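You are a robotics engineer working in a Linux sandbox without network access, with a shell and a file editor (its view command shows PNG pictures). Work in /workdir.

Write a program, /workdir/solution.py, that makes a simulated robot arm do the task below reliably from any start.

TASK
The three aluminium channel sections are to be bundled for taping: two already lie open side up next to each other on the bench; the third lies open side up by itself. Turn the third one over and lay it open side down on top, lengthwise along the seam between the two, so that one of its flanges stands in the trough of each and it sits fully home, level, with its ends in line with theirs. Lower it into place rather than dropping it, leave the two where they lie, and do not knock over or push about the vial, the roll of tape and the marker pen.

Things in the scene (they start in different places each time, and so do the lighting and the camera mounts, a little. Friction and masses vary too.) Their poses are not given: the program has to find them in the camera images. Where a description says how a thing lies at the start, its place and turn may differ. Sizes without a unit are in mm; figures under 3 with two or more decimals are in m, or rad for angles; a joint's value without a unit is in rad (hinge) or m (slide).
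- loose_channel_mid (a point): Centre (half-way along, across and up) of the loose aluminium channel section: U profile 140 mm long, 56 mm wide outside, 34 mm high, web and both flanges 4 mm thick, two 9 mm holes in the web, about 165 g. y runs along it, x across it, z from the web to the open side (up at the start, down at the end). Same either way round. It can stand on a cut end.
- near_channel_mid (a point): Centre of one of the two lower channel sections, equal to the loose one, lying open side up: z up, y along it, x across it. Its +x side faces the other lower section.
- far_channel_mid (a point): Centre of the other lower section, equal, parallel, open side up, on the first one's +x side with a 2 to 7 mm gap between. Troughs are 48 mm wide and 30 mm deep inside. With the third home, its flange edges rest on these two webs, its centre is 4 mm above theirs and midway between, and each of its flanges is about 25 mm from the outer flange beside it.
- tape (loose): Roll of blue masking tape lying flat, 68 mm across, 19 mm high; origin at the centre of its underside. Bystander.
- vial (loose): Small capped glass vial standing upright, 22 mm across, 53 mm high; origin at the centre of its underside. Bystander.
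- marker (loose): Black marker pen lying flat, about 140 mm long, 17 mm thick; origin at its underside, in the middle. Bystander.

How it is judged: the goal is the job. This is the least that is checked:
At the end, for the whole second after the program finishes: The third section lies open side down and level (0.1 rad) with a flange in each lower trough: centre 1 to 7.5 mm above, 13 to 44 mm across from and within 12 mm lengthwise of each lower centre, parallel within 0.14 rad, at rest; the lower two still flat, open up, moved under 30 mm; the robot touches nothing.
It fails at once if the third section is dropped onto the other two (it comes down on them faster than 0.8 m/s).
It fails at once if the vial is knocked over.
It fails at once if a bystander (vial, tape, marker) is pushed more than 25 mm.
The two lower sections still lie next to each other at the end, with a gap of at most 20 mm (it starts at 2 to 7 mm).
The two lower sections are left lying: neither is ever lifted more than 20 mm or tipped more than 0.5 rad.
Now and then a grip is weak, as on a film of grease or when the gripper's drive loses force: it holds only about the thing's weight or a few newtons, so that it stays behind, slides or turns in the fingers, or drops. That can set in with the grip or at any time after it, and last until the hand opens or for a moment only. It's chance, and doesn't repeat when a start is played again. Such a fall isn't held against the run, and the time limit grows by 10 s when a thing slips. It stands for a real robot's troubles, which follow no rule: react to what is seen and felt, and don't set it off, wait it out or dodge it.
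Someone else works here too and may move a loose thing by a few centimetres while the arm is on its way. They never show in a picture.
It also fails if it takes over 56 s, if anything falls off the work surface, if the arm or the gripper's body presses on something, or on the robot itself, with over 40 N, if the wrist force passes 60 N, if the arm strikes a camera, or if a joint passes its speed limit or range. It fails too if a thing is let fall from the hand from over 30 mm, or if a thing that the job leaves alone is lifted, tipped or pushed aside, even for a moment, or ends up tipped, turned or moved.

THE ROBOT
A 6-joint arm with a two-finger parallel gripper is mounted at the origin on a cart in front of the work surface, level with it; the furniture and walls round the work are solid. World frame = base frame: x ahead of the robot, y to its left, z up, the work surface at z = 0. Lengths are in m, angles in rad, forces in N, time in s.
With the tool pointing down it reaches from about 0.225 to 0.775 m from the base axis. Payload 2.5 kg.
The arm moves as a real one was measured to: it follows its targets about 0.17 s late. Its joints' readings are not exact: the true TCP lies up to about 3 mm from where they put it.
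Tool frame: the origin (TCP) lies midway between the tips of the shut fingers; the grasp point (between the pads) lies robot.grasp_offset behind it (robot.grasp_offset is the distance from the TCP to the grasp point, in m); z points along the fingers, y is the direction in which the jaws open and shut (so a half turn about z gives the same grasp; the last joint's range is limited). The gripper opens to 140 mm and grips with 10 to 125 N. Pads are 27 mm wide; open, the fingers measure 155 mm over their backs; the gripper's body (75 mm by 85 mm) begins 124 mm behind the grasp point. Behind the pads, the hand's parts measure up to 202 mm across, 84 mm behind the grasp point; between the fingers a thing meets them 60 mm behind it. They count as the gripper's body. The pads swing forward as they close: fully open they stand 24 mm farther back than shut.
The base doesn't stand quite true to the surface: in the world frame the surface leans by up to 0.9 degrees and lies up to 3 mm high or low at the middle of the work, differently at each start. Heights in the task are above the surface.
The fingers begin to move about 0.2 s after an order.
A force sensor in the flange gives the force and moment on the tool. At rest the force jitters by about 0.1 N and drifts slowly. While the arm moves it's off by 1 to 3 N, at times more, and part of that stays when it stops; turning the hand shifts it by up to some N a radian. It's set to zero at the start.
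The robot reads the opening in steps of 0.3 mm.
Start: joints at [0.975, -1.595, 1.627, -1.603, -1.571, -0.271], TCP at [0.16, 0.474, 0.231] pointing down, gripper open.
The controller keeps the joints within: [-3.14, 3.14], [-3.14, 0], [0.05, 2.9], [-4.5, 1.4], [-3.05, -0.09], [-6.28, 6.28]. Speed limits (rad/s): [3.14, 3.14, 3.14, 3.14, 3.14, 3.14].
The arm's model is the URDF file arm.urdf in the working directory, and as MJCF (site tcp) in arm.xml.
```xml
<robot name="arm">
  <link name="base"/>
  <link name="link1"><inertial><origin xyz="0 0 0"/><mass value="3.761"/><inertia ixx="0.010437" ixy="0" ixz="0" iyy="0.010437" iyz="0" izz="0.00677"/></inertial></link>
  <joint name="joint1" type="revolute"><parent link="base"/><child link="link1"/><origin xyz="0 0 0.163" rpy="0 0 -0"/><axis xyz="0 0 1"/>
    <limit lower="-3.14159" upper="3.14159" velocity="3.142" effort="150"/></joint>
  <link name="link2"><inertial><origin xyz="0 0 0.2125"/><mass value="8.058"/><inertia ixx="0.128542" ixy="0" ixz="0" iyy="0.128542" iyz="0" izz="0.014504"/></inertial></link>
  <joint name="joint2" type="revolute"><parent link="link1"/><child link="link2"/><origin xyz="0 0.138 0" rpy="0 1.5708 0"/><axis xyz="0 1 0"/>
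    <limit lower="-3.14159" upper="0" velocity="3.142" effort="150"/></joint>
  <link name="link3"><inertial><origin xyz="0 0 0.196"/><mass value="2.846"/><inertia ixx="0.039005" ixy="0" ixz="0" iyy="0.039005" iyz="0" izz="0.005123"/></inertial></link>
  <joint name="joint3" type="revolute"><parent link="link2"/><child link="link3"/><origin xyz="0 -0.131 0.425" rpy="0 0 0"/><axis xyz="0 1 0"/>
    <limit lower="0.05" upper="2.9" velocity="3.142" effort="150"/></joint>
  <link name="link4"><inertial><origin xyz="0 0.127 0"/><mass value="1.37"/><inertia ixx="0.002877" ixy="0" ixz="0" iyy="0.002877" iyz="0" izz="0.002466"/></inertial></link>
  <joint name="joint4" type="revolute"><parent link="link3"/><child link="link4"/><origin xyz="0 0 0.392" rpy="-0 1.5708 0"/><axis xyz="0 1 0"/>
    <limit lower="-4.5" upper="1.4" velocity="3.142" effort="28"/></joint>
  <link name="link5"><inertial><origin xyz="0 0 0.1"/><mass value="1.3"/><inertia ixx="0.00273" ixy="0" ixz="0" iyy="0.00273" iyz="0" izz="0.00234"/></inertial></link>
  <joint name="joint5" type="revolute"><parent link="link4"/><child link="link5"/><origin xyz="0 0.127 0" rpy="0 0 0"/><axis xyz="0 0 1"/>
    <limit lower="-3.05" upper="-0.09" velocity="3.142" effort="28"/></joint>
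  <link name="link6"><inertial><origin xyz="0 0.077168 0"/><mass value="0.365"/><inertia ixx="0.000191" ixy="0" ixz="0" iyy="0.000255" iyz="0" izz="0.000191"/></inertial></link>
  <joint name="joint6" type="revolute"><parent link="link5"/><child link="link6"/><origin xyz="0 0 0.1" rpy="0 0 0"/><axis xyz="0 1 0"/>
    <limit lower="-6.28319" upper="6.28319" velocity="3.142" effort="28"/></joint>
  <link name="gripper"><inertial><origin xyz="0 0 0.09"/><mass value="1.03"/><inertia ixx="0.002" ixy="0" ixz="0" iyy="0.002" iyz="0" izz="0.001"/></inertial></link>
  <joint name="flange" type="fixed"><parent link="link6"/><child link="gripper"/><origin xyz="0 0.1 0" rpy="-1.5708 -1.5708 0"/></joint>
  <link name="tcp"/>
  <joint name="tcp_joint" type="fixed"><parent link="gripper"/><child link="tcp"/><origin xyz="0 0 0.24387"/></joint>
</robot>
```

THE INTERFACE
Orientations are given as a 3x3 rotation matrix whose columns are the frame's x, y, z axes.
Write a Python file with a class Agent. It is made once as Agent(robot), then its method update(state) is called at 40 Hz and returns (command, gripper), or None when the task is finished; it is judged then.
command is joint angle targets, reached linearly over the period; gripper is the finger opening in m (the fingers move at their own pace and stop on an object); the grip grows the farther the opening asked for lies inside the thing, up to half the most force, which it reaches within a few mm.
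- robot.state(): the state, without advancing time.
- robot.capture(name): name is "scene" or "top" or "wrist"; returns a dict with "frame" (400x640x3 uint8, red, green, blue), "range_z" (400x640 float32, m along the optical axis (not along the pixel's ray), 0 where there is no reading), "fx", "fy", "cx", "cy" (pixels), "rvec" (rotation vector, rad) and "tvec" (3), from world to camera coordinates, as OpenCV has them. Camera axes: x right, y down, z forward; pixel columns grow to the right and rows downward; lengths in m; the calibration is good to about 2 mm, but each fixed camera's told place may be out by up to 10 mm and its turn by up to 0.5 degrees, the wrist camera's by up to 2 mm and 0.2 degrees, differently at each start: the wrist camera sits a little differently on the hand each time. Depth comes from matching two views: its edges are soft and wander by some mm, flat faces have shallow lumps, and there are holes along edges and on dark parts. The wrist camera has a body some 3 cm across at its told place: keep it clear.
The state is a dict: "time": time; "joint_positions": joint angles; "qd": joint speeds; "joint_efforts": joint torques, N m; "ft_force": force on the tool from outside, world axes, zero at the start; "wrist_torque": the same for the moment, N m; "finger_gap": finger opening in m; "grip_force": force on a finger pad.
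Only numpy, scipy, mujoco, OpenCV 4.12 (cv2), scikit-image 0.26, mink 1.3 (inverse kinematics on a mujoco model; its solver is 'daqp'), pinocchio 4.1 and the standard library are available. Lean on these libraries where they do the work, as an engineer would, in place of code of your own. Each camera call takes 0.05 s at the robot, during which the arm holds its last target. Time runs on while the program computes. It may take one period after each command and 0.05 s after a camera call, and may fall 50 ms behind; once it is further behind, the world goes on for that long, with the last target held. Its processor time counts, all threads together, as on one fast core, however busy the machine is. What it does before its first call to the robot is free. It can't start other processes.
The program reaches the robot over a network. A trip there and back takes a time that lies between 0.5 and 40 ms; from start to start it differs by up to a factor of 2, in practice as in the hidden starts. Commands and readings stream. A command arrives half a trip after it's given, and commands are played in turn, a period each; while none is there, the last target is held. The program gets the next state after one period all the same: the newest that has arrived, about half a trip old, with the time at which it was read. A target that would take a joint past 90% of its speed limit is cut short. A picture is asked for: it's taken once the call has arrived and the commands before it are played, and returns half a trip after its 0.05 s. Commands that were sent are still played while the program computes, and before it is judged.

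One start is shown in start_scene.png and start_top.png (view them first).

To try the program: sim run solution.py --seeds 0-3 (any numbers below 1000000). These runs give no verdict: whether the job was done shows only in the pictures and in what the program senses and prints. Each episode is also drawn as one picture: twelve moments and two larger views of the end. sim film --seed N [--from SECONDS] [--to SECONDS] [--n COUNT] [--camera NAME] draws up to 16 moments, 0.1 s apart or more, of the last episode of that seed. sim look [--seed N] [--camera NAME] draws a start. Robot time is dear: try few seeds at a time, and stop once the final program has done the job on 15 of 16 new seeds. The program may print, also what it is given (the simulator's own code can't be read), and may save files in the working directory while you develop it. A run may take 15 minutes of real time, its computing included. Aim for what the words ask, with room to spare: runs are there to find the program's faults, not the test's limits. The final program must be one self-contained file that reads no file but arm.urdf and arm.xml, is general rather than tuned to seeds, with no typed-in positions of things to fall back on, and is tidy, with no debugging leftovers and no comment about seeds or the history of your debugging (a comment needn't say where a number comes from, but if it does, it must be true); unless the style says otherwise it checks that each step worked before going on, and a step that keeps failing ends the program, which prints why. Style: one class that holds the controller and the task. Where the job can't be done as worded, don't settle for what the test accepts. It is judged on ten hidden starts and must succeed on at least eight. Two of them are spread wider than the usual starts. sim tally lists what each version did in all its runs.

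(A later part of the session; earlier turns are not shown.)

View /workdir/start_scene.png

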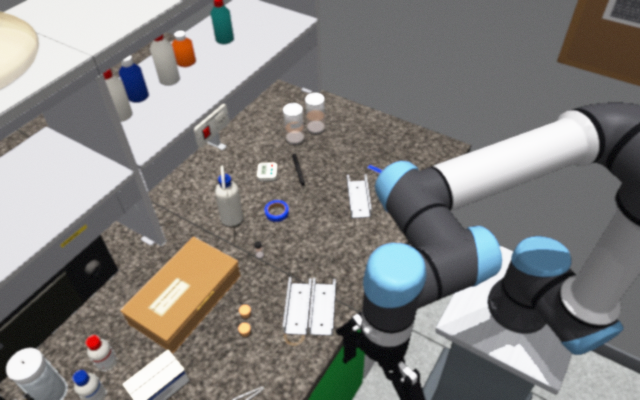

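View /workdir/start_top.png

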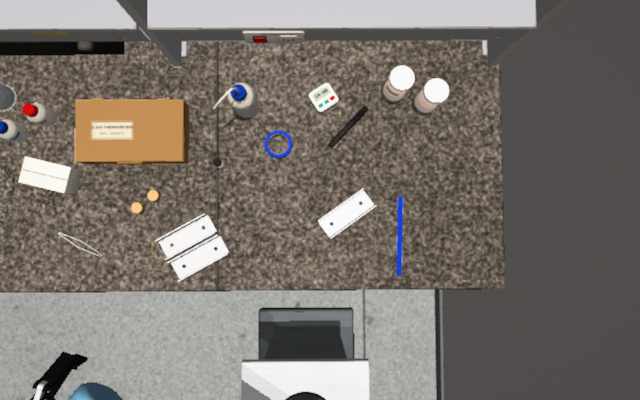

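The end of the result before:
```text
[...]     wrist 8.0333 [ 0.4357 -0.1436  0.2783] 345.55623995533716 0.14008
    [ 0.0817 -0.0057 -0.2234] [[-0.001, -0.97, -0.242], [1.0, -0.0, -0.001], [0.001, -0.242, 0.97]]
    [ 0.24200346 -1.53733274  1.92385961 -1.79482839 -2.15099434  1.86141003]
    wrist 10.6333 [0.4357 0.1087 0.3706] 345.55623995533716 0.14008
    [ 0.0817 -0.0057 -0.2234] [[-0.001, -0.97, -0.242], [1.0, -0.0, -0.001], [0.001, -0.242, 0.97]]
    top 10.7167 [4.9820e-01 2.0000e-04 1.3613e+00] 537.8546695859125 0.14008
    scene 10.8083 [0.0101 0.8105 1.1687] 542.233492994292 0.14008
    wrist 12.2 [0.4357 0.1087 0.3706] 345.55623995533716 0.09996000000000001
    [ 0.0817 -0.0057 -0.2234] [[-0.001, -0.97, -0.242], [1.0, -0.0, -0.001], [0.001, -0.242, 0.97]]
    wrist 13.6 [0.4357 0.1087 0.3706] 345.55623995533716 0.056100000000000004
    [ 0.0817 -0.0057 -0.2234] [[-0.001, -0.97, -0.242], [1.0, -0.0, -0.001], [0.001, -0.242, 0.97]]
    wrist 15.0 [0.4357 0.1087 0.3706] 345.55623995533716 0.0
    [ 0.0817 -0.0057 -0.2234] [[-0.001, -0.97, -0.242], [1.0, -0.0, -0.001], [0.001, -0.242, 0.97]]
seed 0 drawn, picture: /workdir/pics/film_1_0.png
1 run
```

```bash
cd /workdir; cat > dev/v.py <<'E'
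import pickle,cv2,numpy as np
from scipy.spatial.transform import Rotation as Ro
def cloud(c):
    Rc=Ro.from_rotvec(np.ravel(c['rvec'])).as_matrix(); z=c['range_z']; v,u=np.mgrid[:400,:640]
    P=np.dstack([(u-c['cx'])/c['fx']*z,(v-c['cy'])/c['fy']*z,z]); return (P-np.ravel(c['tvec']))@Rc
def show(c,lo=-.01,hi=.06):
    P=cloud(c); h=cv2.applyColorMap(np.clip((P[...,2]-lo)/(hi-lo)*255,0,255).astype('u1'),cv2.COLORMAP_TURBO); h[c['range_z']==0]=0
    return np.hstack([c['frame'][...,::-1],h])
if __name__=='__main__':
    L,st=pickle.load(open('dev/probe.pk','rb'))
    cv2.imwrite('m.png',np.vstack([show(L[i]) for i in(0,1,3,4)]))
    cv2.imwrite('m2.png',np.vstack([show(L[i]) for i in(5,6,10,11)]))
E
python dev/v.py
```

View /workdir/m.png

View /workdir/m2.png

View /workdir/pics/film_1_0.png

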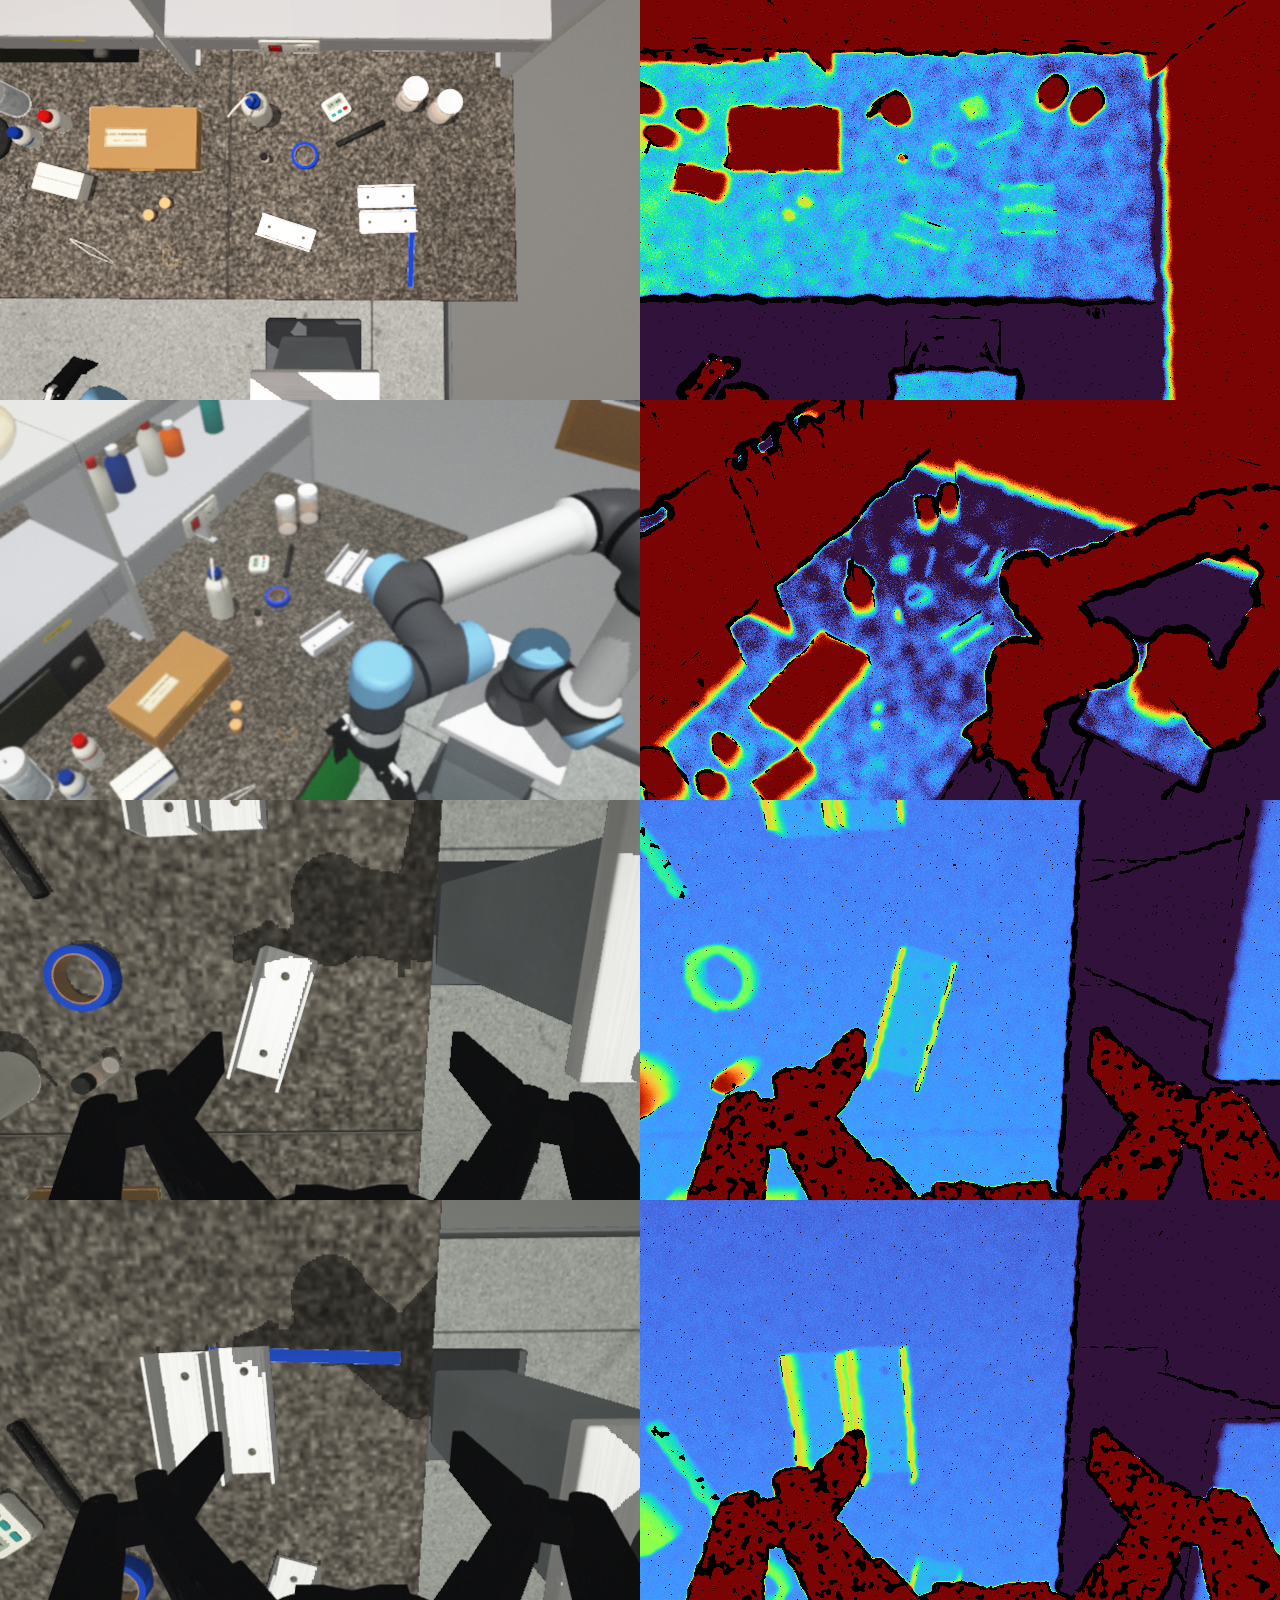

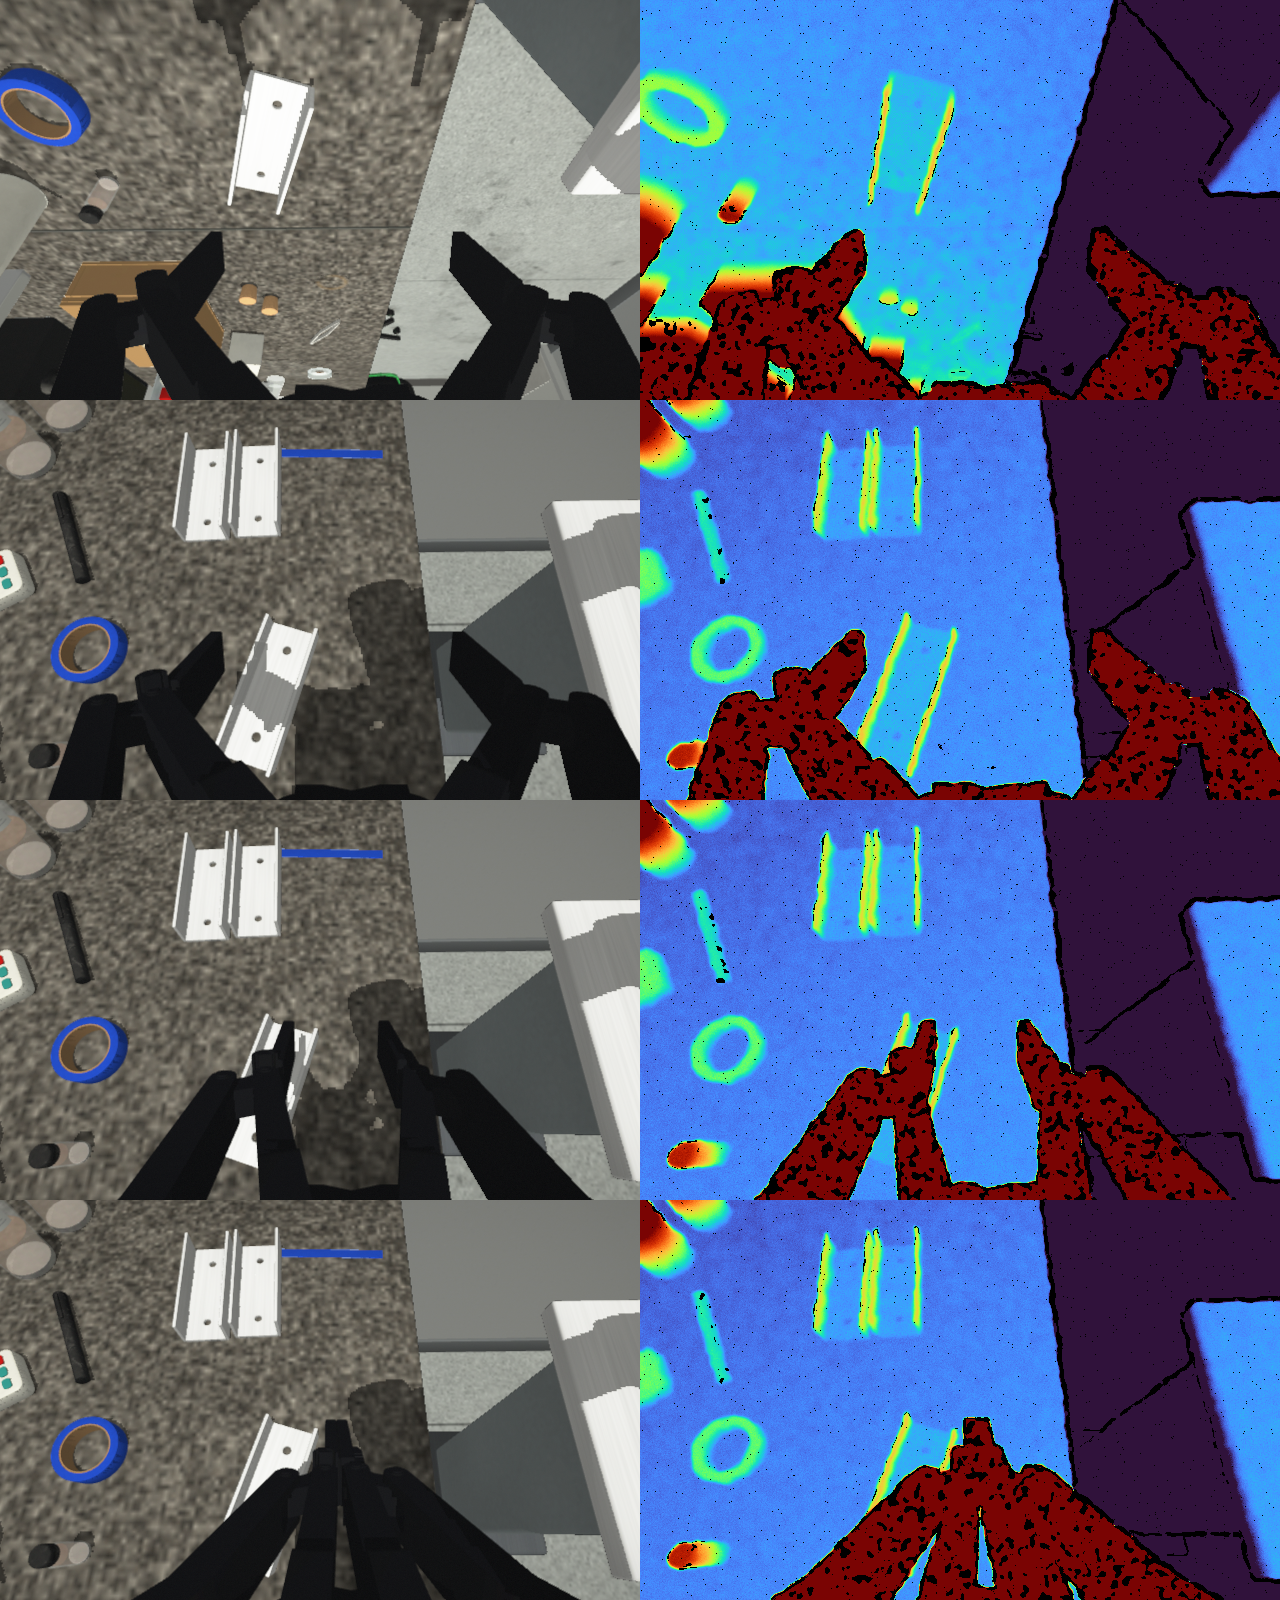

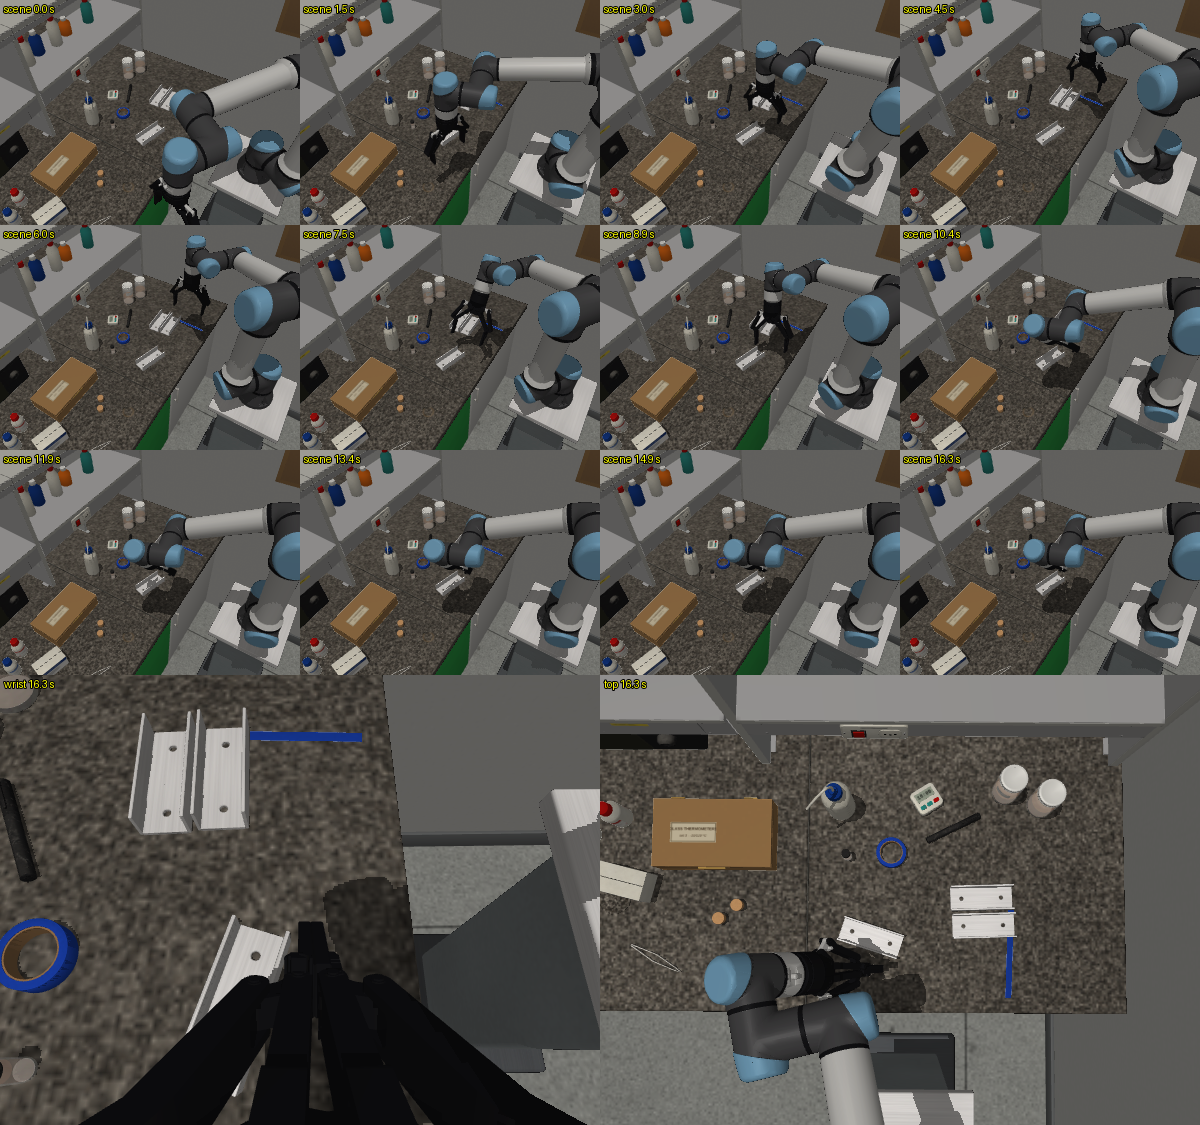

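```bash
cd /workdir; cat > dev/a.py <<'E'
import sys; sys.path.insert(0,'dev')
from v import *
import mujoco
L,st=pickle.load(open('dev/probe.pk','rb'))
m=mujoco.MjModel.from_xml_path('arm.xml'); d=mujoco.MjData(m)
def fk(q):
    d.qpos[:]=q; mujoco.mj_kinematics(m,d); return d.site_xpos[0].copy(), d.site_xmat[0].reshape(3,3).copy()
ims=[]
for i in (6,9,10,11):
    c=L[i]; p,R=fk(c['state']['joint_positions']); P=(cloud(c)-p)@R; k=(c['range_z']>0)&(c['range_z']<.26); P=P[k]
    im=np.full((600,480,3),255,'u1')
    for g in range(-120,121,20): cv2.line(im,(240+2*g,0),(240+2*g,600),(200,200,200))
    for g in range(-200,41,20): cv2.line(im,(0,440+2*g),(480,440+2*g),(200,200,200) if g else (0,0,255))
    col=cv2.applyColorMap(np.clip(P[:,0]*1000*5,0,255).astype('u1'),cv2.COLORMAP_TURBO)[:,0]
    im[np.clip((440+2000*P[:,2]).astype(int),0,599),np.clip((240+2000*P[:,1]).astype(int),0,479)]=col
    ims.append(im)
cv2.imwrite('m.png',np.hstack(ims))
# ortho
c=L[0];P=cloud(c);k=c['range_z']>0
im=np.zeros((900,1500,3),'u1');h=im.copy();Q=P[k];o=np.argsort(Q[:,2]);Q=Q[o];C=c['frame'][k][o][:,::-1]
r=((1.1-Q[:,0])*1000).astype(int);cc=((.8-Q[:,1])*1000).astype(int);ok=(r>=0)&(r<897)&(cc>=0)&(cc<1497)&(Q[:,2]>-.05)
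for a in range(3):
  for b in range(3): im[r[ok]+a,cc[ok]+b]=C[ok]
for g in range(0,1500,100): cv2.line(im,(g,0),(g,900),(0,255,0)); cv2.putText(im,'%.1f'%(.8-g/1000),(g,890),0,.5,(0,255,255))
for g in range(0,900,100): cv2.line(im,(0,g),(1500,g),(0,255,0)); cv2.putText(im,'%.1f'%(1.1-g/1000),(0,g),0,.5,(0,255,255))
cv2.imwrite('m2.png',im)
for n,(u,v) in dict(box=(150,140),wash=(253,100),jar=(415,88),cap=(165,203),shelf=(350,25),wbox=(55,180),wall=(600,200),shelf2=(100,20),s3=(300,5)).items(): print(n,P[v,u].round(3))
for s,c in st[::6]:
    if c: print(round(s['time'],3),(np.array(c[0])-s['joint_positions']).round(4),s['ft_force'].round(2),s['wrist_torque'].round(3),c[1],round(s['finger_gap'],4),s['grip_force'])
E
python dev/a.py
```

View /workdir/m.png

View /workdir/m2.png

```text
box [0.721 0.399 0.081]
wash [0.793 0.14  0.181]
jar [ 0.836 -0.232  0.12 ]
cap [0.571 0.374 0.031]
shelf [ 0.914 -0.069  0.306]
wbox [0.625 0.631 0.07 ]
wall [ 0.557 -0.519  0.377]
shelf2 [0.925 0.434 0.307]
s3 [0.956 0.032 0.304]
0.0 [-0. -0.  0. -0.  0.  0.] [0. 0. 0.] [-0. -0.  0.] 0.14 0.1401 0.0
0.4 [-0.0068 -0.0008  0.0021 -0.0013  0.      0.0095] [-0.    0.05  0.13] [-0.003 -0.004 -0.004] 0.14 0.1401 0.0
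0.55 [-0.0356 -0.0041  0.0109 -0.0067 -0.      0.0497] [-0.74  0.11 -0.61] [0.029 0.072 0.007] 0.14 0.1401 0.0
0.7 [-8.390e-02 -9.700e-03  2.560e-02 -1.580e-02 -1.000e-04  1.169e-01] [-1.42  0.51 -0.26] [0.06  0.101 0.003] 0.14 0.1401 0.0
0.85 [-1.398e-01 -1.610e-02  4.260e-02 -2.630e-02 -1.000e-04  1.949e-01] [ 1.25 -0.71  0.22] [ 0.072  0.057 -0.01 ] 0.14 0.1401 0.0
1.0 [-1.916e-01 -2.220e-02  5.840e-02 -3.600e-02 -1.000e-04  2.673e-01] [ 2.81 -0.23 -0.91] [ 0.069 -0.02  -0.018] 0.14 0.1401 0.0
1.15 [-2.303e-01 -2.670e-02  7.030e-02 -4.340e-02 -1.000e-04  3.217e-01] [ 6.6  -2.55 -0.2 ] [-0.004 -0.182 -0.049] 0.14 0.1401 0.0
1.3 [-2.501e-01 -2.910e-02  7.630e-02 -4.710e-02 -1.000e-04  3.496e-01] [ 6.72 -5.99 -0.41] [-0.121 -0.302 -0.072] 0.14 0.1401 0.0
1.45 [-0.2479 -0.0289  0.0757 -0.0468 -0.      0.3469] [  9.38 -12.1   -0.62] [-0.339 -0.385 -0.122] 0.14 0.1401 0.0
1.6 [-0.2242 -0.0262  0.0685 -0.0423  0.      0.3141] [  9.2  -13.79  -0.22] [-0.523 -0.393 -0.162] 0.14 0.1401 0.0
1.75 [-1.823e-01 -2.130e-02  5.570e-02 -3.450e-02  1.000e-04  2.557e-01] [  6.36 -17.88  -1.25] [-0.698 -0.273 -0.195] 0.14 0.1401 0.0
1.9 [-1.287e-01 -1.510e-02  3.930e-02 -2.440e-02  1.000e-04  1.809e-01] [  4.57 -22.15  -0.38] [-0.846 -0.181 -0.217] 0.14 0.1401 0.0
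2.05 [-7.30e-02 -8.60e-03  2.23e-02 -1.39e-02  1.00e-04  1.03e-01] [  2.92 -22.66  -0.32] [-0.871 -0.077 -0.218] 0.14 0.1401 0.0
2.2 [-0.028  -0.0034  0.0086 -0.0054  0.0001  0.0401] [ -1.02 -22.57  -0.32] [-0.844  0.011 -0.212] 0.14 0.1401 0.0
2.35 [-0.0065 -0.0008  0.002  -0.0013  0.0001  0.0097] [ -0.27 -22.86  -1.04] [-0.813  0.022 -0.212] 0.14 0.1401 0.0
2.5 [-0.0012 -0.0002  0.0004 -0.0003  0.      0.0019] [ -0.79 -22.36  -0.72] [-0.764  0.035 -0.206] 0.14 0.1401 0.0
2.65 [-0.0002 -0.      0.0001 -0.0001  0.      0.0004] [ -0.19 -22.21  -0.67] [-0.76   0.017 -0.209] 0.14 0.1401 0.0
2.892 [-0.0003  0.     -0.     -0.      0.     -0.0002] [ -0.48 -22.46  -0.64] [-0.749  0.018 -0.21 ] 0.14 0.1401 0.0
3.042 [-0.0061  0.0012 -0.0011 -0.0002 -0.     -0.006 ] [ -0.47 -22.06  -0.64] [-0.742  0.024 -0.213] 0.14 0.1401 0.0
3.192 [-0.0223  0.0045 -0.004  -0.0005 -0.     -0.0222] [ -0.42 -22.46  -0.56] [-0.726  0.032 -0.214] 0.14 0.1401 0.0
3.342 [-0.0456  0.0092 -0.0081 -0.0011 -0.     -0.0454] [ -1.06 -22.03  -0.5 ] [-0.687  0.054 -0.211] 0.14 0.1401 0.0
3.492 [-0.0704  0.0142 -0.0125 -0.0017 -0.0001 -0.0701] [ -1.43 -20.8   -0.48] [-0.664  0.067 -0.21 ] 0.14 0.1401 0.0
3.642 [-0.0919  0.0186 -0.0163 -0.0022 -0.0001 -0.0916] [ -1.21 -21.93  -1.61] [-0.689  0.037 -0.212] 0.14 0.1401 0.0
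3.792 [-0.1066  0.0215 -0.0189 -0.0026 -0.     -0.1064] [ -0.72 -22.45  -0.06] [-0.706  0.03  -0.214] 0.14 0.1401 0.0
3.942 [-0.1122  0.0227 -0.0199 -0.0027 -0.     -0.1121] [ -1.21 -21.39  -1.32] [-0.715  0.025 -0.21 ] 0.14 0.1401 0.0
4.092 [-0.108   0.0218 -0.0192 -0.0026 -0.     -0.1079] [ -0.44 -22.16  -0.18] [-0.737  0.011 -0.208] 0.14 0.1401 0.0
4.242 [-0.0945  0.019  -0.0168 -0.0023  0.     -0.0945] [ -0.3  -23.18   0.51] [-0.801  0.007 -0.21 ] 0.14 0.1401 0.0
4.392 [-0.0737  0.0148 -0.0131 -0.0018  0.     -0.0738] [ -1.35 -21.85  -0.59] [-0.792  0.029 -0.2  ] 0.14 0.1401 0.0
4.542 [-0.0489  0.0098 -0.0087 -0.0012  0.     -0.0492] [ -0.43 -21.73  -0.48] [-0.8    0.037 -0.204] 0.14 0.1401 0.0
4.692 [-0.025   0.005  -0.0044 -0.0006  0.0001 -0.0253] [ -1.08 -22.91   0.05] [-0.805  0.039 -0.209] 0.14 0.1401 0.0
4.842 [-0.008   0.0016 -0.0014 -0.0002  0.     -0.0083] [ -0.84 -22.46  -0.19] [-0.799  0.038 -0.213] 0.14 0.1401 0.0
4.992 [-0.0017  0.0003 -0.0003 -0.      0.     -0.0018] [ -0.77 -22.33  -0.61] [-0.76   0.043 -0.209] 0.14 0.1401 0.0
5.142 [-0.0003  0.     -0.0001 -0.      0.     -0.0004] [ -1.08 -22.25  -0.76] [-0.75   0.03  -0.211] 0.14 0.1401 0.0
5.292 [-0.0001  0.     -0.     -0.     -0.     -0.0001] [ -1.12 -22.3   -0.21] [-0.754  0.042 -0.211] 0.14 0.1401 0.0
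5.533 [ 0.0002 -0.      0.0002  0.0007  0.0011  0.    ] [ -1.02 -22.33  -0.59] [-0.752  0.046 -0.218] 0.14 0.1401 0.0
5.683 [ 0.0019 -0.0004  0.0016  0.0064  0.0095  0.0001] [ -0.84 -22.49  -0.13] [-0.772  0.048 -0.214] 0.14 0.1401 0.0
5.833 [ 0.0056 -0.001   0.0044  0.018   0.0268  0.0003] [ -0.67 -22.35  -0.68] [-0.782  0.043 -0.203] 0.14 0.1401 0.0
5.983 [ 0.0102 -0.0018  0.008   0.0329  0.0489  0.0005] [ -0.57 -22.01   0.28] [-0.828  0.035 -0.205] 0.14 0.1401 0.0
6.133 [ 0.0147 -0.0027  0.0117  0.0477  0.0709  0.0008] [ -1.38 -23.2   -1.02] [-0.937  0.051 -0.215] 0.14 0.1401 0.0
6.283 [ 0.0184 -0.0034  0.0146  0.0597  0.0888  0.0009] [ -1.63 -22.51  -1.49] [-1.005  0.038 -0.206] 0.14 0.1401 0.0
6.433 [ 0.0206 -0.0038  0.0163  0.0669  0.0996  0.0011] [ -0.87 -22.24  -2.88] [-1.133  0.031 -0.211] 0.14 0.1401 0.0
6.583 [ 0.0211 -0.0039  0.0166  0.0684  0.1018  0.0011] [ -1.22 -22.12  -3.38] [-1.247  0.051 -0.2  ] 0.14 0.1401 0.0
6.733 [ 0.0197 -0.0036  0.0156  0.0639  0.0951  0.001 ] [ -0.71 -22.09  -4.  ] [-1.409  0.065 -0.202] 0.14 0.1401 0.0
6.883 [ 0.0166 -0.003   0.0132  0.054   0.0804  0.0009] [  0.58 -20.76  -3.58] [-1.501  0.039 -0.197] 0.14 0.1401 0.0
7.033 [ 0.0123 -0.0023  0.0098  0.0403  0.0599  0.0006] [  0.11 -21.35  -5.68] [-1.612  0.072 -0.189] 0.14 0.1401 0.0
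7.183 [ 0.0076 -0.0014  0.006   0.0249  0.0372  0.0004] [ -0.7  -19.31  -5.78] [-1.662  0.061 -0.181] 0.14 0.1401 0.0
7.333 [ 0.0034 -0.0006  0.0027  0.0113  0.0168  0.0002] [ -0.78 -20.3   -6.69] [-1.74   0.092 -0.175] 0.14 0.1401 0.0
7.483 [ 0.0009 -0.0002  0.0007  0.0031  0.0047  0.0001] [ -0.09 -19.84  -6.78] [-1.762  0.068 -0.187] 0.14 0.1401 0.0
7.633 [ 0.0002 -0.      0.0001  0.0006  0.001   0.    ] [ -0.14 -19.42  -6.6 ] [-1.759  0.061 -0.182] 0.14 0.1401 0.0
7.783 [ 0.     -0.      0.      0.0001  0.0002  0.    ] [  0.12 -19.15  -7.08] [-1.759  0.057 -0.175] 0.14 0.1401 0.0
7.933 [0. 0. 0. 0. 0. 0.] [  0.27 -19.22  -6.81] [-1.766  0.054 -0.181] 0.14 0.1401 0.0
8.183 [ 0.005   0.0006 -0.0003 -0.0016 -0.0062  0.0059] [  0.18 -19.41  -6.69] [-1.767  0.061 -0.182] 0.14 0.1401 0.0
8.333 [ 0.0263  0.0032 -0.0014 -0.0084 -0.0319  0.0305] [ -0.24 -20.55  -5.84] [-1.779  0.052 -0.171] 0.14 0.1401 0.0
8.483 [ 0.0618  0.0075 -0.0033 -0.0197 -0.0752  0.0717] [ -0.4  -20.64  -5.67] [-1.796  0.014 -0.164] 0.14 0.1401 0.0
8.633 [ 0.103   0.0126 -0.0055 -0.0328 -0.1253  0.1195] [ -0.91 -21.58  -6.53] [-1.734 -0.037 -0.121] 0.14 0.1401 0.0
8.783 [ 0.1412  0.0172 -0.0076 -0.045  -0.1719  0.1639] [  0.32 -20.95  -4.93] [-1.63  -0.181 -0.087] 0.14 0.1401 0.0
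8.933 [ 0.1698  0.0207 -0.0091 -0.0542 -0.2068  0.1972] [ -2.71 -21.61  -4.03] [-1.439 -0.314 -0.029] 0.14 0.1401 0.0
9.083 [ 0.1844  0.0225 -0.0099 -0.0589 -0.2248  0.2143] [ -2.07 -22.52  -2.15] [-1.149 -0.433 -0.   ] 0.14 0.1401 0.0
9.233 [ 0.1829  0.0223 -0.0098 -0.0585 -0.2231  0.2127] [ -1.14 -22.    -1.27] [-0.803 -0.479  0.002] 0.14 0.1401 0.0
9.383 [ 0.1654  0.0202 -0.0089 -0.0529 -0.2019  0.1926] [ -0.72 -22.32   0.84] [-0.44  -0.455 -0.022] 0.14 0.1401 0.0
9.533 [ 0.1345  0.0164 -0.0072 -0.0431 -0.1644  0.1568] [  0.09 -21.99   2.61] [-0.124 -0.367 -0.07 ] 0.14 0.1401 0.0
9.683 [ 0.0949  0.0117 -0.0051 -0.0305 -0.1163  0.1109] [  0.07 -21.85   4.48] [ 0.125 -0.244 -0.123] 0.14 0.1401 0.0
9.833 [ 0.0538  0.0067 -0.0029 -0.0173 -0.0663  0.0632] [ -0.32 -20.51   5.81] [ 0.299 -0.157 -0.16 ] 0.14 0.1401 0.0
9.983 [ 0.0206  0.0026 -0.0011 -0.0067 -0.0258  0.0246] [ -1.5  -20.85   5.6 ] [ 0.357 -0.065 -0.215] 0.14 0.1401 0.0
10.133 [ 0.0048  0.0006 -0.0003 -0.0016 -0.0063  0.006 ] [ -0.05 -20.21   6.02] [ 0.397 -0.06  -0.192] 0.14 0.1401 0.0
10.283 [ 0.0009  0.0001 -0.0001 -0.0003 -0.0012  0.0012] [ -0.38 -21.17   6.08] [ 0.375 -0.041 -0.213] 0.14 0.1401 0.0
10.433 [ 0.0002  0.     -0.     -0.0001 -0.0002  0.0002] [ -0.5  -21.29   6.18] [ 0.38  -0.039 -0.204] 0.14 0.1401 0.0
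10.858 [-0. -0. -0. -0. -0.  0.] [ -0.49 -21.06   6.38] [ 0.384 -0.04  -0.209] 0.1 0.1401 0.0
11.008 [-0. -0. -0. -0.  0. -0.] [ -0.58 -21.02   6.27] [ 0.382 -0.042 -0.213] 0.1 0.1401 0.0
11.158 [-0. -0. -0. -0.  0.  0.] [ -0.8  -21.24   6.08] [ 0.384 -0.045 -0.21 ] 0.1 0.1156 0.0
11.308 [-0. -0. -0. -0. -0. -0.] [ -0.81 -21.06   6.07] [ 0.394 -0.039 -0.217] 0.1 0.1 0.0
11.458 [-0. -0. -0. -0.  0. -0.] [ -0.52 -21.14   6.34] [ 0.387 -0.038 -0.215] 0.1 0.1 0.0
11.608 [-0. -0. -0. -0. -0. -0.] [ -0.86 -21.13   6.17] [ 0.394 -0.032 -0.213] 0.1 0.1 0.0
11.758 [-0. -0.  0. -0.  0.  0.] [ -0.79 -20.99   6.22] [ 0.389 -0.036 -0.215] 0.1 0.1 0.0
11.908 [-0. -0. -0. -0. -0.  0.] [ -0.85 -21.17   6.37] [ 0.393 -0.034 -0.21 ] 0.1 0.1 0.0
12.058 [-0. -0. -0. -0.  0. -0.] [ -0.55 -20.99   6.26] [ 0.394 -0.032 -0.214] 0.1 0.1 0.0
12.3 [-0. -0. -0. -0.  0. -0.] [ -0.83 -20.97   6.05] [ 0.391 -0.035 -0.212] 0.056 0.1 0.0
12.45 [-0. -0.  0. -0.  0.  0.] [ -0.76 -21.11   6.27] [ 0.395 -0.04  -0.202] 0.056 0.0989 0.0
12.6 [-0. -0. -0. -0.  0. -0.] [ -0.4  -21.21   6.14] [ 0.398 -0.041 -0.207] 0.056 0.0632 0.0
12.75 [-0. -0. -0. -0. -0.  0.] [ -0.81 -21.11   6.31] [ 0.398 -0.036 -0.212] 0.056 0.0561 0.0
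12.9 [-0. -0. -0. -0.  0.  0.] [ -0.62 -20.85   6.36] [ 0.393 -0.039 -0.207] 0.056 0.0561 0.0
13.05 [-0. -0. -0. -0. -0. -0.] [ -0.69 -21.06   6.23] [ 0.391 -0.033 -0.211] 0.056 0.0561 0.0
13.2 [-0. -0. -0. -0.  0. -0.] [ -0.58 -20.98   6.32] [ 0.397 -0.039 -0.208] 0.056 0.0561 0.0
13.35 [-0. -0. -0. -0. -0.  0.] [ -0.68 -21.08   6.33] [ 0.397 -0.037 -0.213] 0.056 0.0561 0.0
13.5 [-0. -0. -0. -0. -0. -0.] [ -0.64 -21.07   6.2 ] [ 0.388 -0.033 -0.212] 0 0.0561 0.0
13.75 [-0. -0. -0. -0.  0. -0.] [ -0.92 -21.04   6.28] [ 0.395 -0.035 -0.213] 0 0.0561 0.0
13.9 [-0. -0. -0. -0.  0. -0.] [ -0.76 -21.09   6.28] [ 0.394 -0.035 -0.211] 0 0.0442 0.0
14.05 [-0. -0. -0. -0.  0. -0.] [ -0.95 -20.93   6.23] [ 0.39  -0.031 -0.218] 0 0.0065 0.0
14.2 [-0. -0. -0. -0. -0. -0.] [ -0.63 -20.96   6.2 ] [ 0.392 -0.027 -0.213] 0 0.0 0.0
14.35 [-0. -0. -0. -0. -0. -0.] [ -0.77 -21.14   6.37] [ 0.393 -0.032 -0.215] 0 0.0 0.0
14.5 [-0. -0.  0. -0. -0.  0.] [ -0.81 -20.91   6.25] [ 0.394 -0.029 -0.213] 0 0.0 0.0
14.65 [-0. -0. -0. -0. -0. -0.] [ -0.81 -21.08   6.22] [ 0.393 -0.031 -0.214] 0 0.0 0.0
14.8 [-0. -0. -0. -0. -0. -0.] [ -0.83 -21.16   6.16] [ 0.398 -0.033 -0.215] 0 0.0 0.0
```

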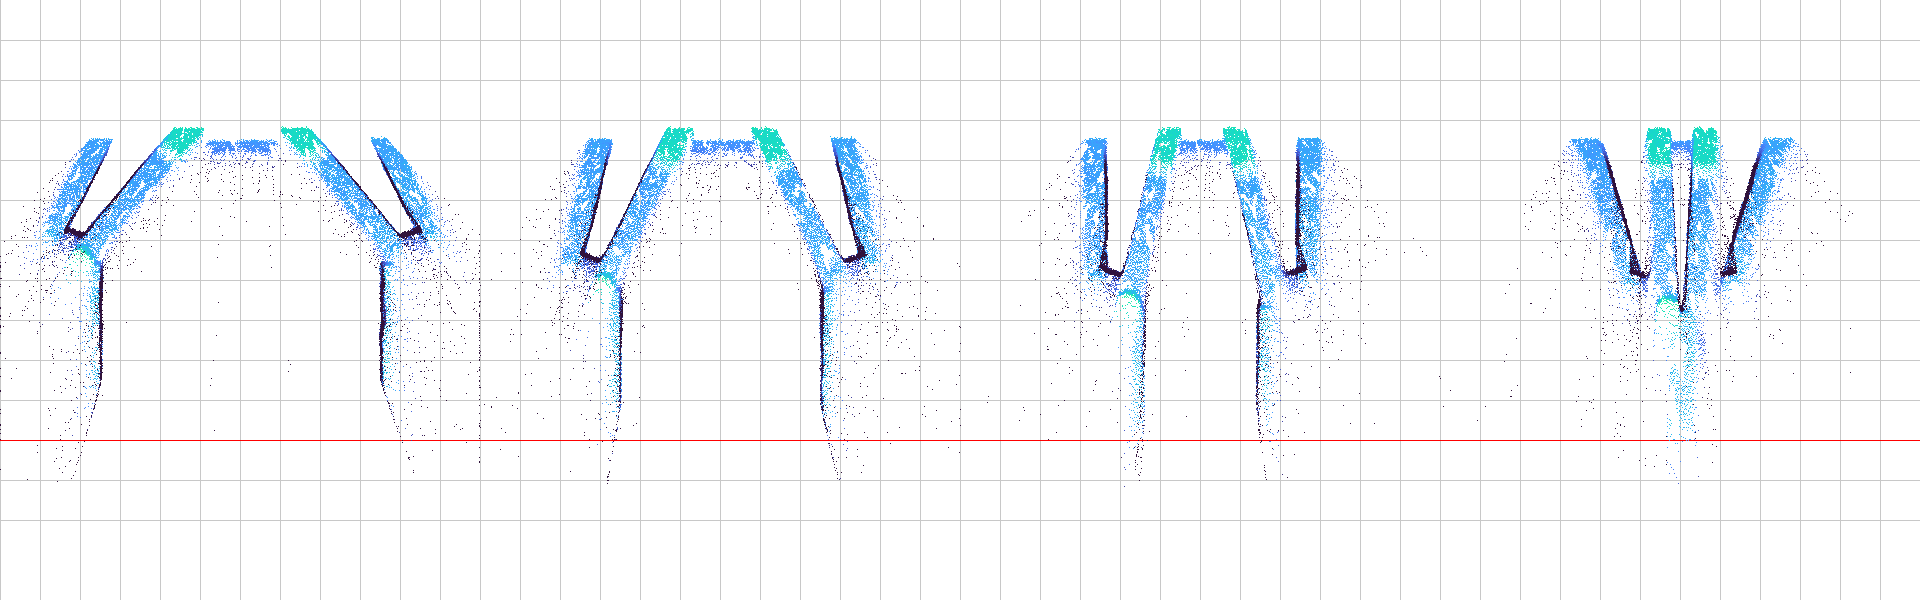

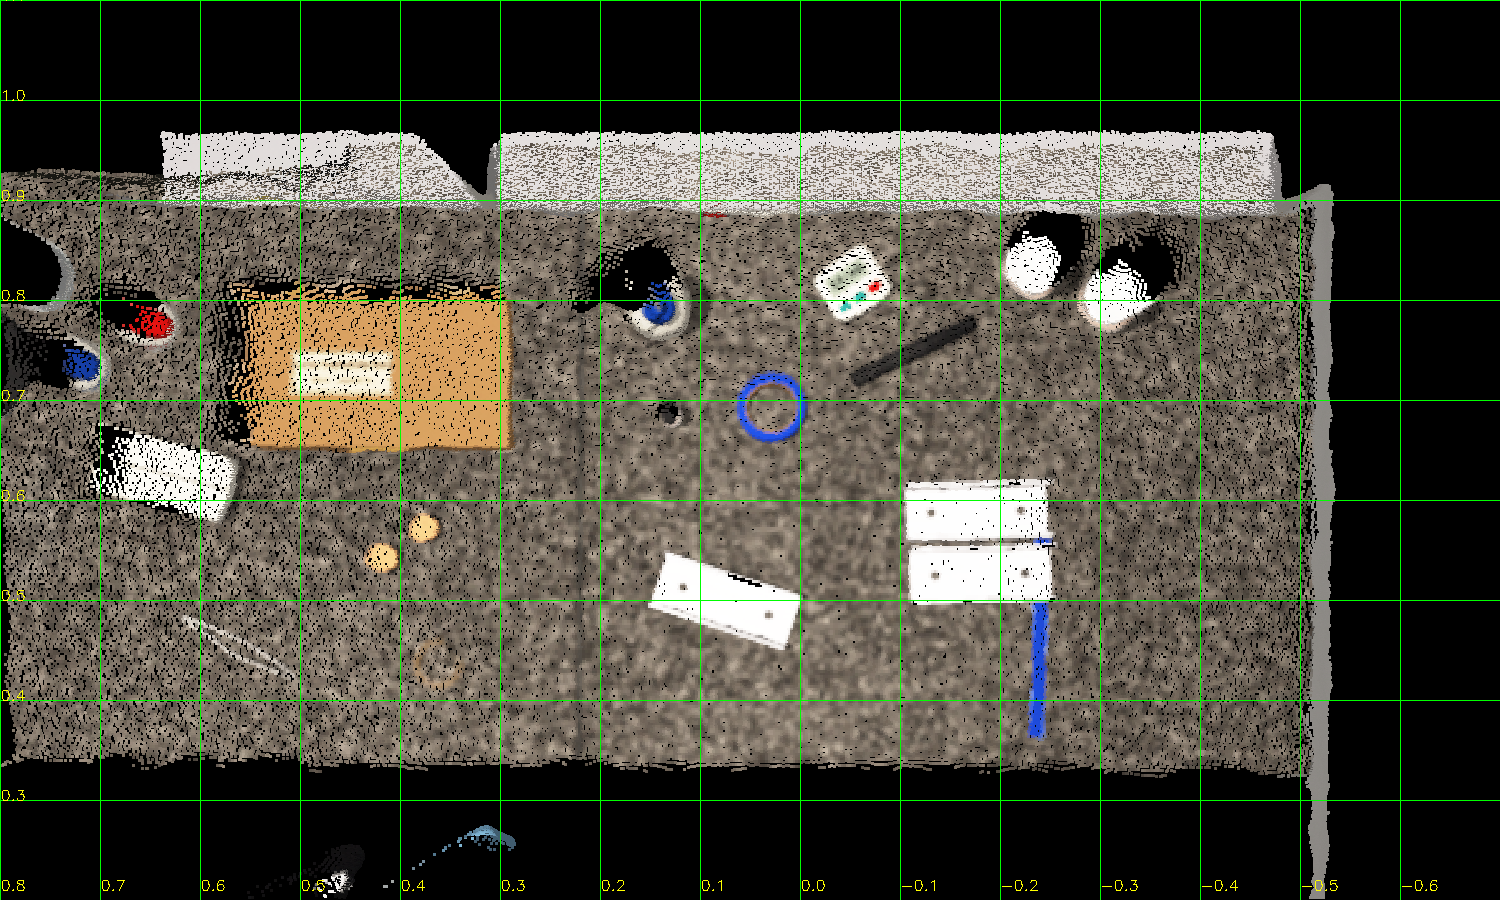

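```bash
cd /workdir; cat > dev/b.py <<'E'
import sys,time; sys.path.insert(0,'dev')
from v import *
import mujoco,mink
np.set_printoptions(linewidth=200,suppress=True)
L,st=pickle.load(open('dev/probe.pk','rb'))
c=L[3];P=cloud(c)
print((P[200,235:310,2]*1000).round(0)); print(c['frame'][200,235:310,1])
print((P[140:160,290,2]*1000).round(1)); print(c['frame'][140:160,290,1])
print(c['frame'][260:264,200:204].reshape(-1,3)[:4], np.percentile(c['frame'].max(2)[(c['range_z']>0)&(c['range_z']<.24)],[50,90,99]))
m=mujoco.MjModel.from_xml_path('arm.xml'); d=mujoco.MjData(m)
def fk(q):
    d.qpos[:]=q; mujoco.mj_kinematics(m,d); return d.site_xpos[0].copy(), d.site_xmat[0].reshape(3,3).copy()
R0=fk(st[0][0]['joint_positions'])[1]
A=np.vstack([fk(s['joint_positions'])[1]-R0 for s,_ in st]);F=np.concatenate([s['ft_force'] for s,_ in st])
b=np.linalg.lstsq(A,F,rcond=None)[0];r=(F-A@b).reshape(-1,3);print(b,r.std(0),abs(r).max(0))
cf=mink.Configuration(m);task=mink.FrameTask('tcp','site',1,1)
q=st[0][0]['joint_positions'];p,R=fk(q+.2);T=np.eye(4);T[:3,:3]=R;T[:3,3]=p
t=time.process_time()
for k in range(100):
    cf.update(q);task.set_target(mink.SE3.from_matrix(T))
    for i in range(20):
        v=mink.solve_ik(cf,[task],1,'daqp',1e-6,limits=[]);cf.integrate_inplace(v,1)
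        if abs(v).max()<1e-3:break
print(i,(time.process_time()-t)*10,'ms',cf.q-q)
E
python dev/b.py
```

```text
[ 3.  2.  1.  2.  0.  2.  1.  4.  5.  9. 19. 29. 35. 34. 33. 31. 26. 19. 13. 10.  7.  7.  8.  6.  7.  7.  7.  5.  8.  7.  7.  5.  8.  6.  9.  6.  7.  6.  5.  7.  7.  7.  7.  7.  7.  6.  5.  6.  7.
  7.  7.  7.  6.  5.  6.  7.  7.  7.  8.  8.  7.  7.  8.  6.  9. 15. 24. 32. 31. 28. 20. 12.  6.  4.  3.]
[ 96  94  92  90  90  91  92  94  93  92  95 158 232 243 235 165 124 123 121 177 245 249 250 250 249 248 248 248 249 250 251 251 249 249 249 249 248 248 249 251 251 250 249 249 250 250 250 251 251
 249 249 249 250 250 249 248 249 250 250 251 251 250 250 250 239 138 144 183 234 240 228 142 114 112 107]
[0.9 1.4 0.7 2.6 2.2 2.9 0.1 3.  1.9 2.8 1.4 2.7 4.6 4.1 6.  5.6 5.7 6.4 6.1 5.6]
[ 48  47  46  45  45  48  52  55  59  60  59  58  97 132 140 139 236 249 249 249]
[[15 15 16]
 [12 13 14]
 [15 16 17]
 [14 15 17]] [16. 17. 47.]
[11.23215243 -1.49496518  0.93351379] [0.57244758 0.58504313 0.39240954] [2.71580261 3.03891708 2.18409426]
3 0.44749570000000016 ms [0.2 0.2 0.2 0.2 0.2 0.2]
```

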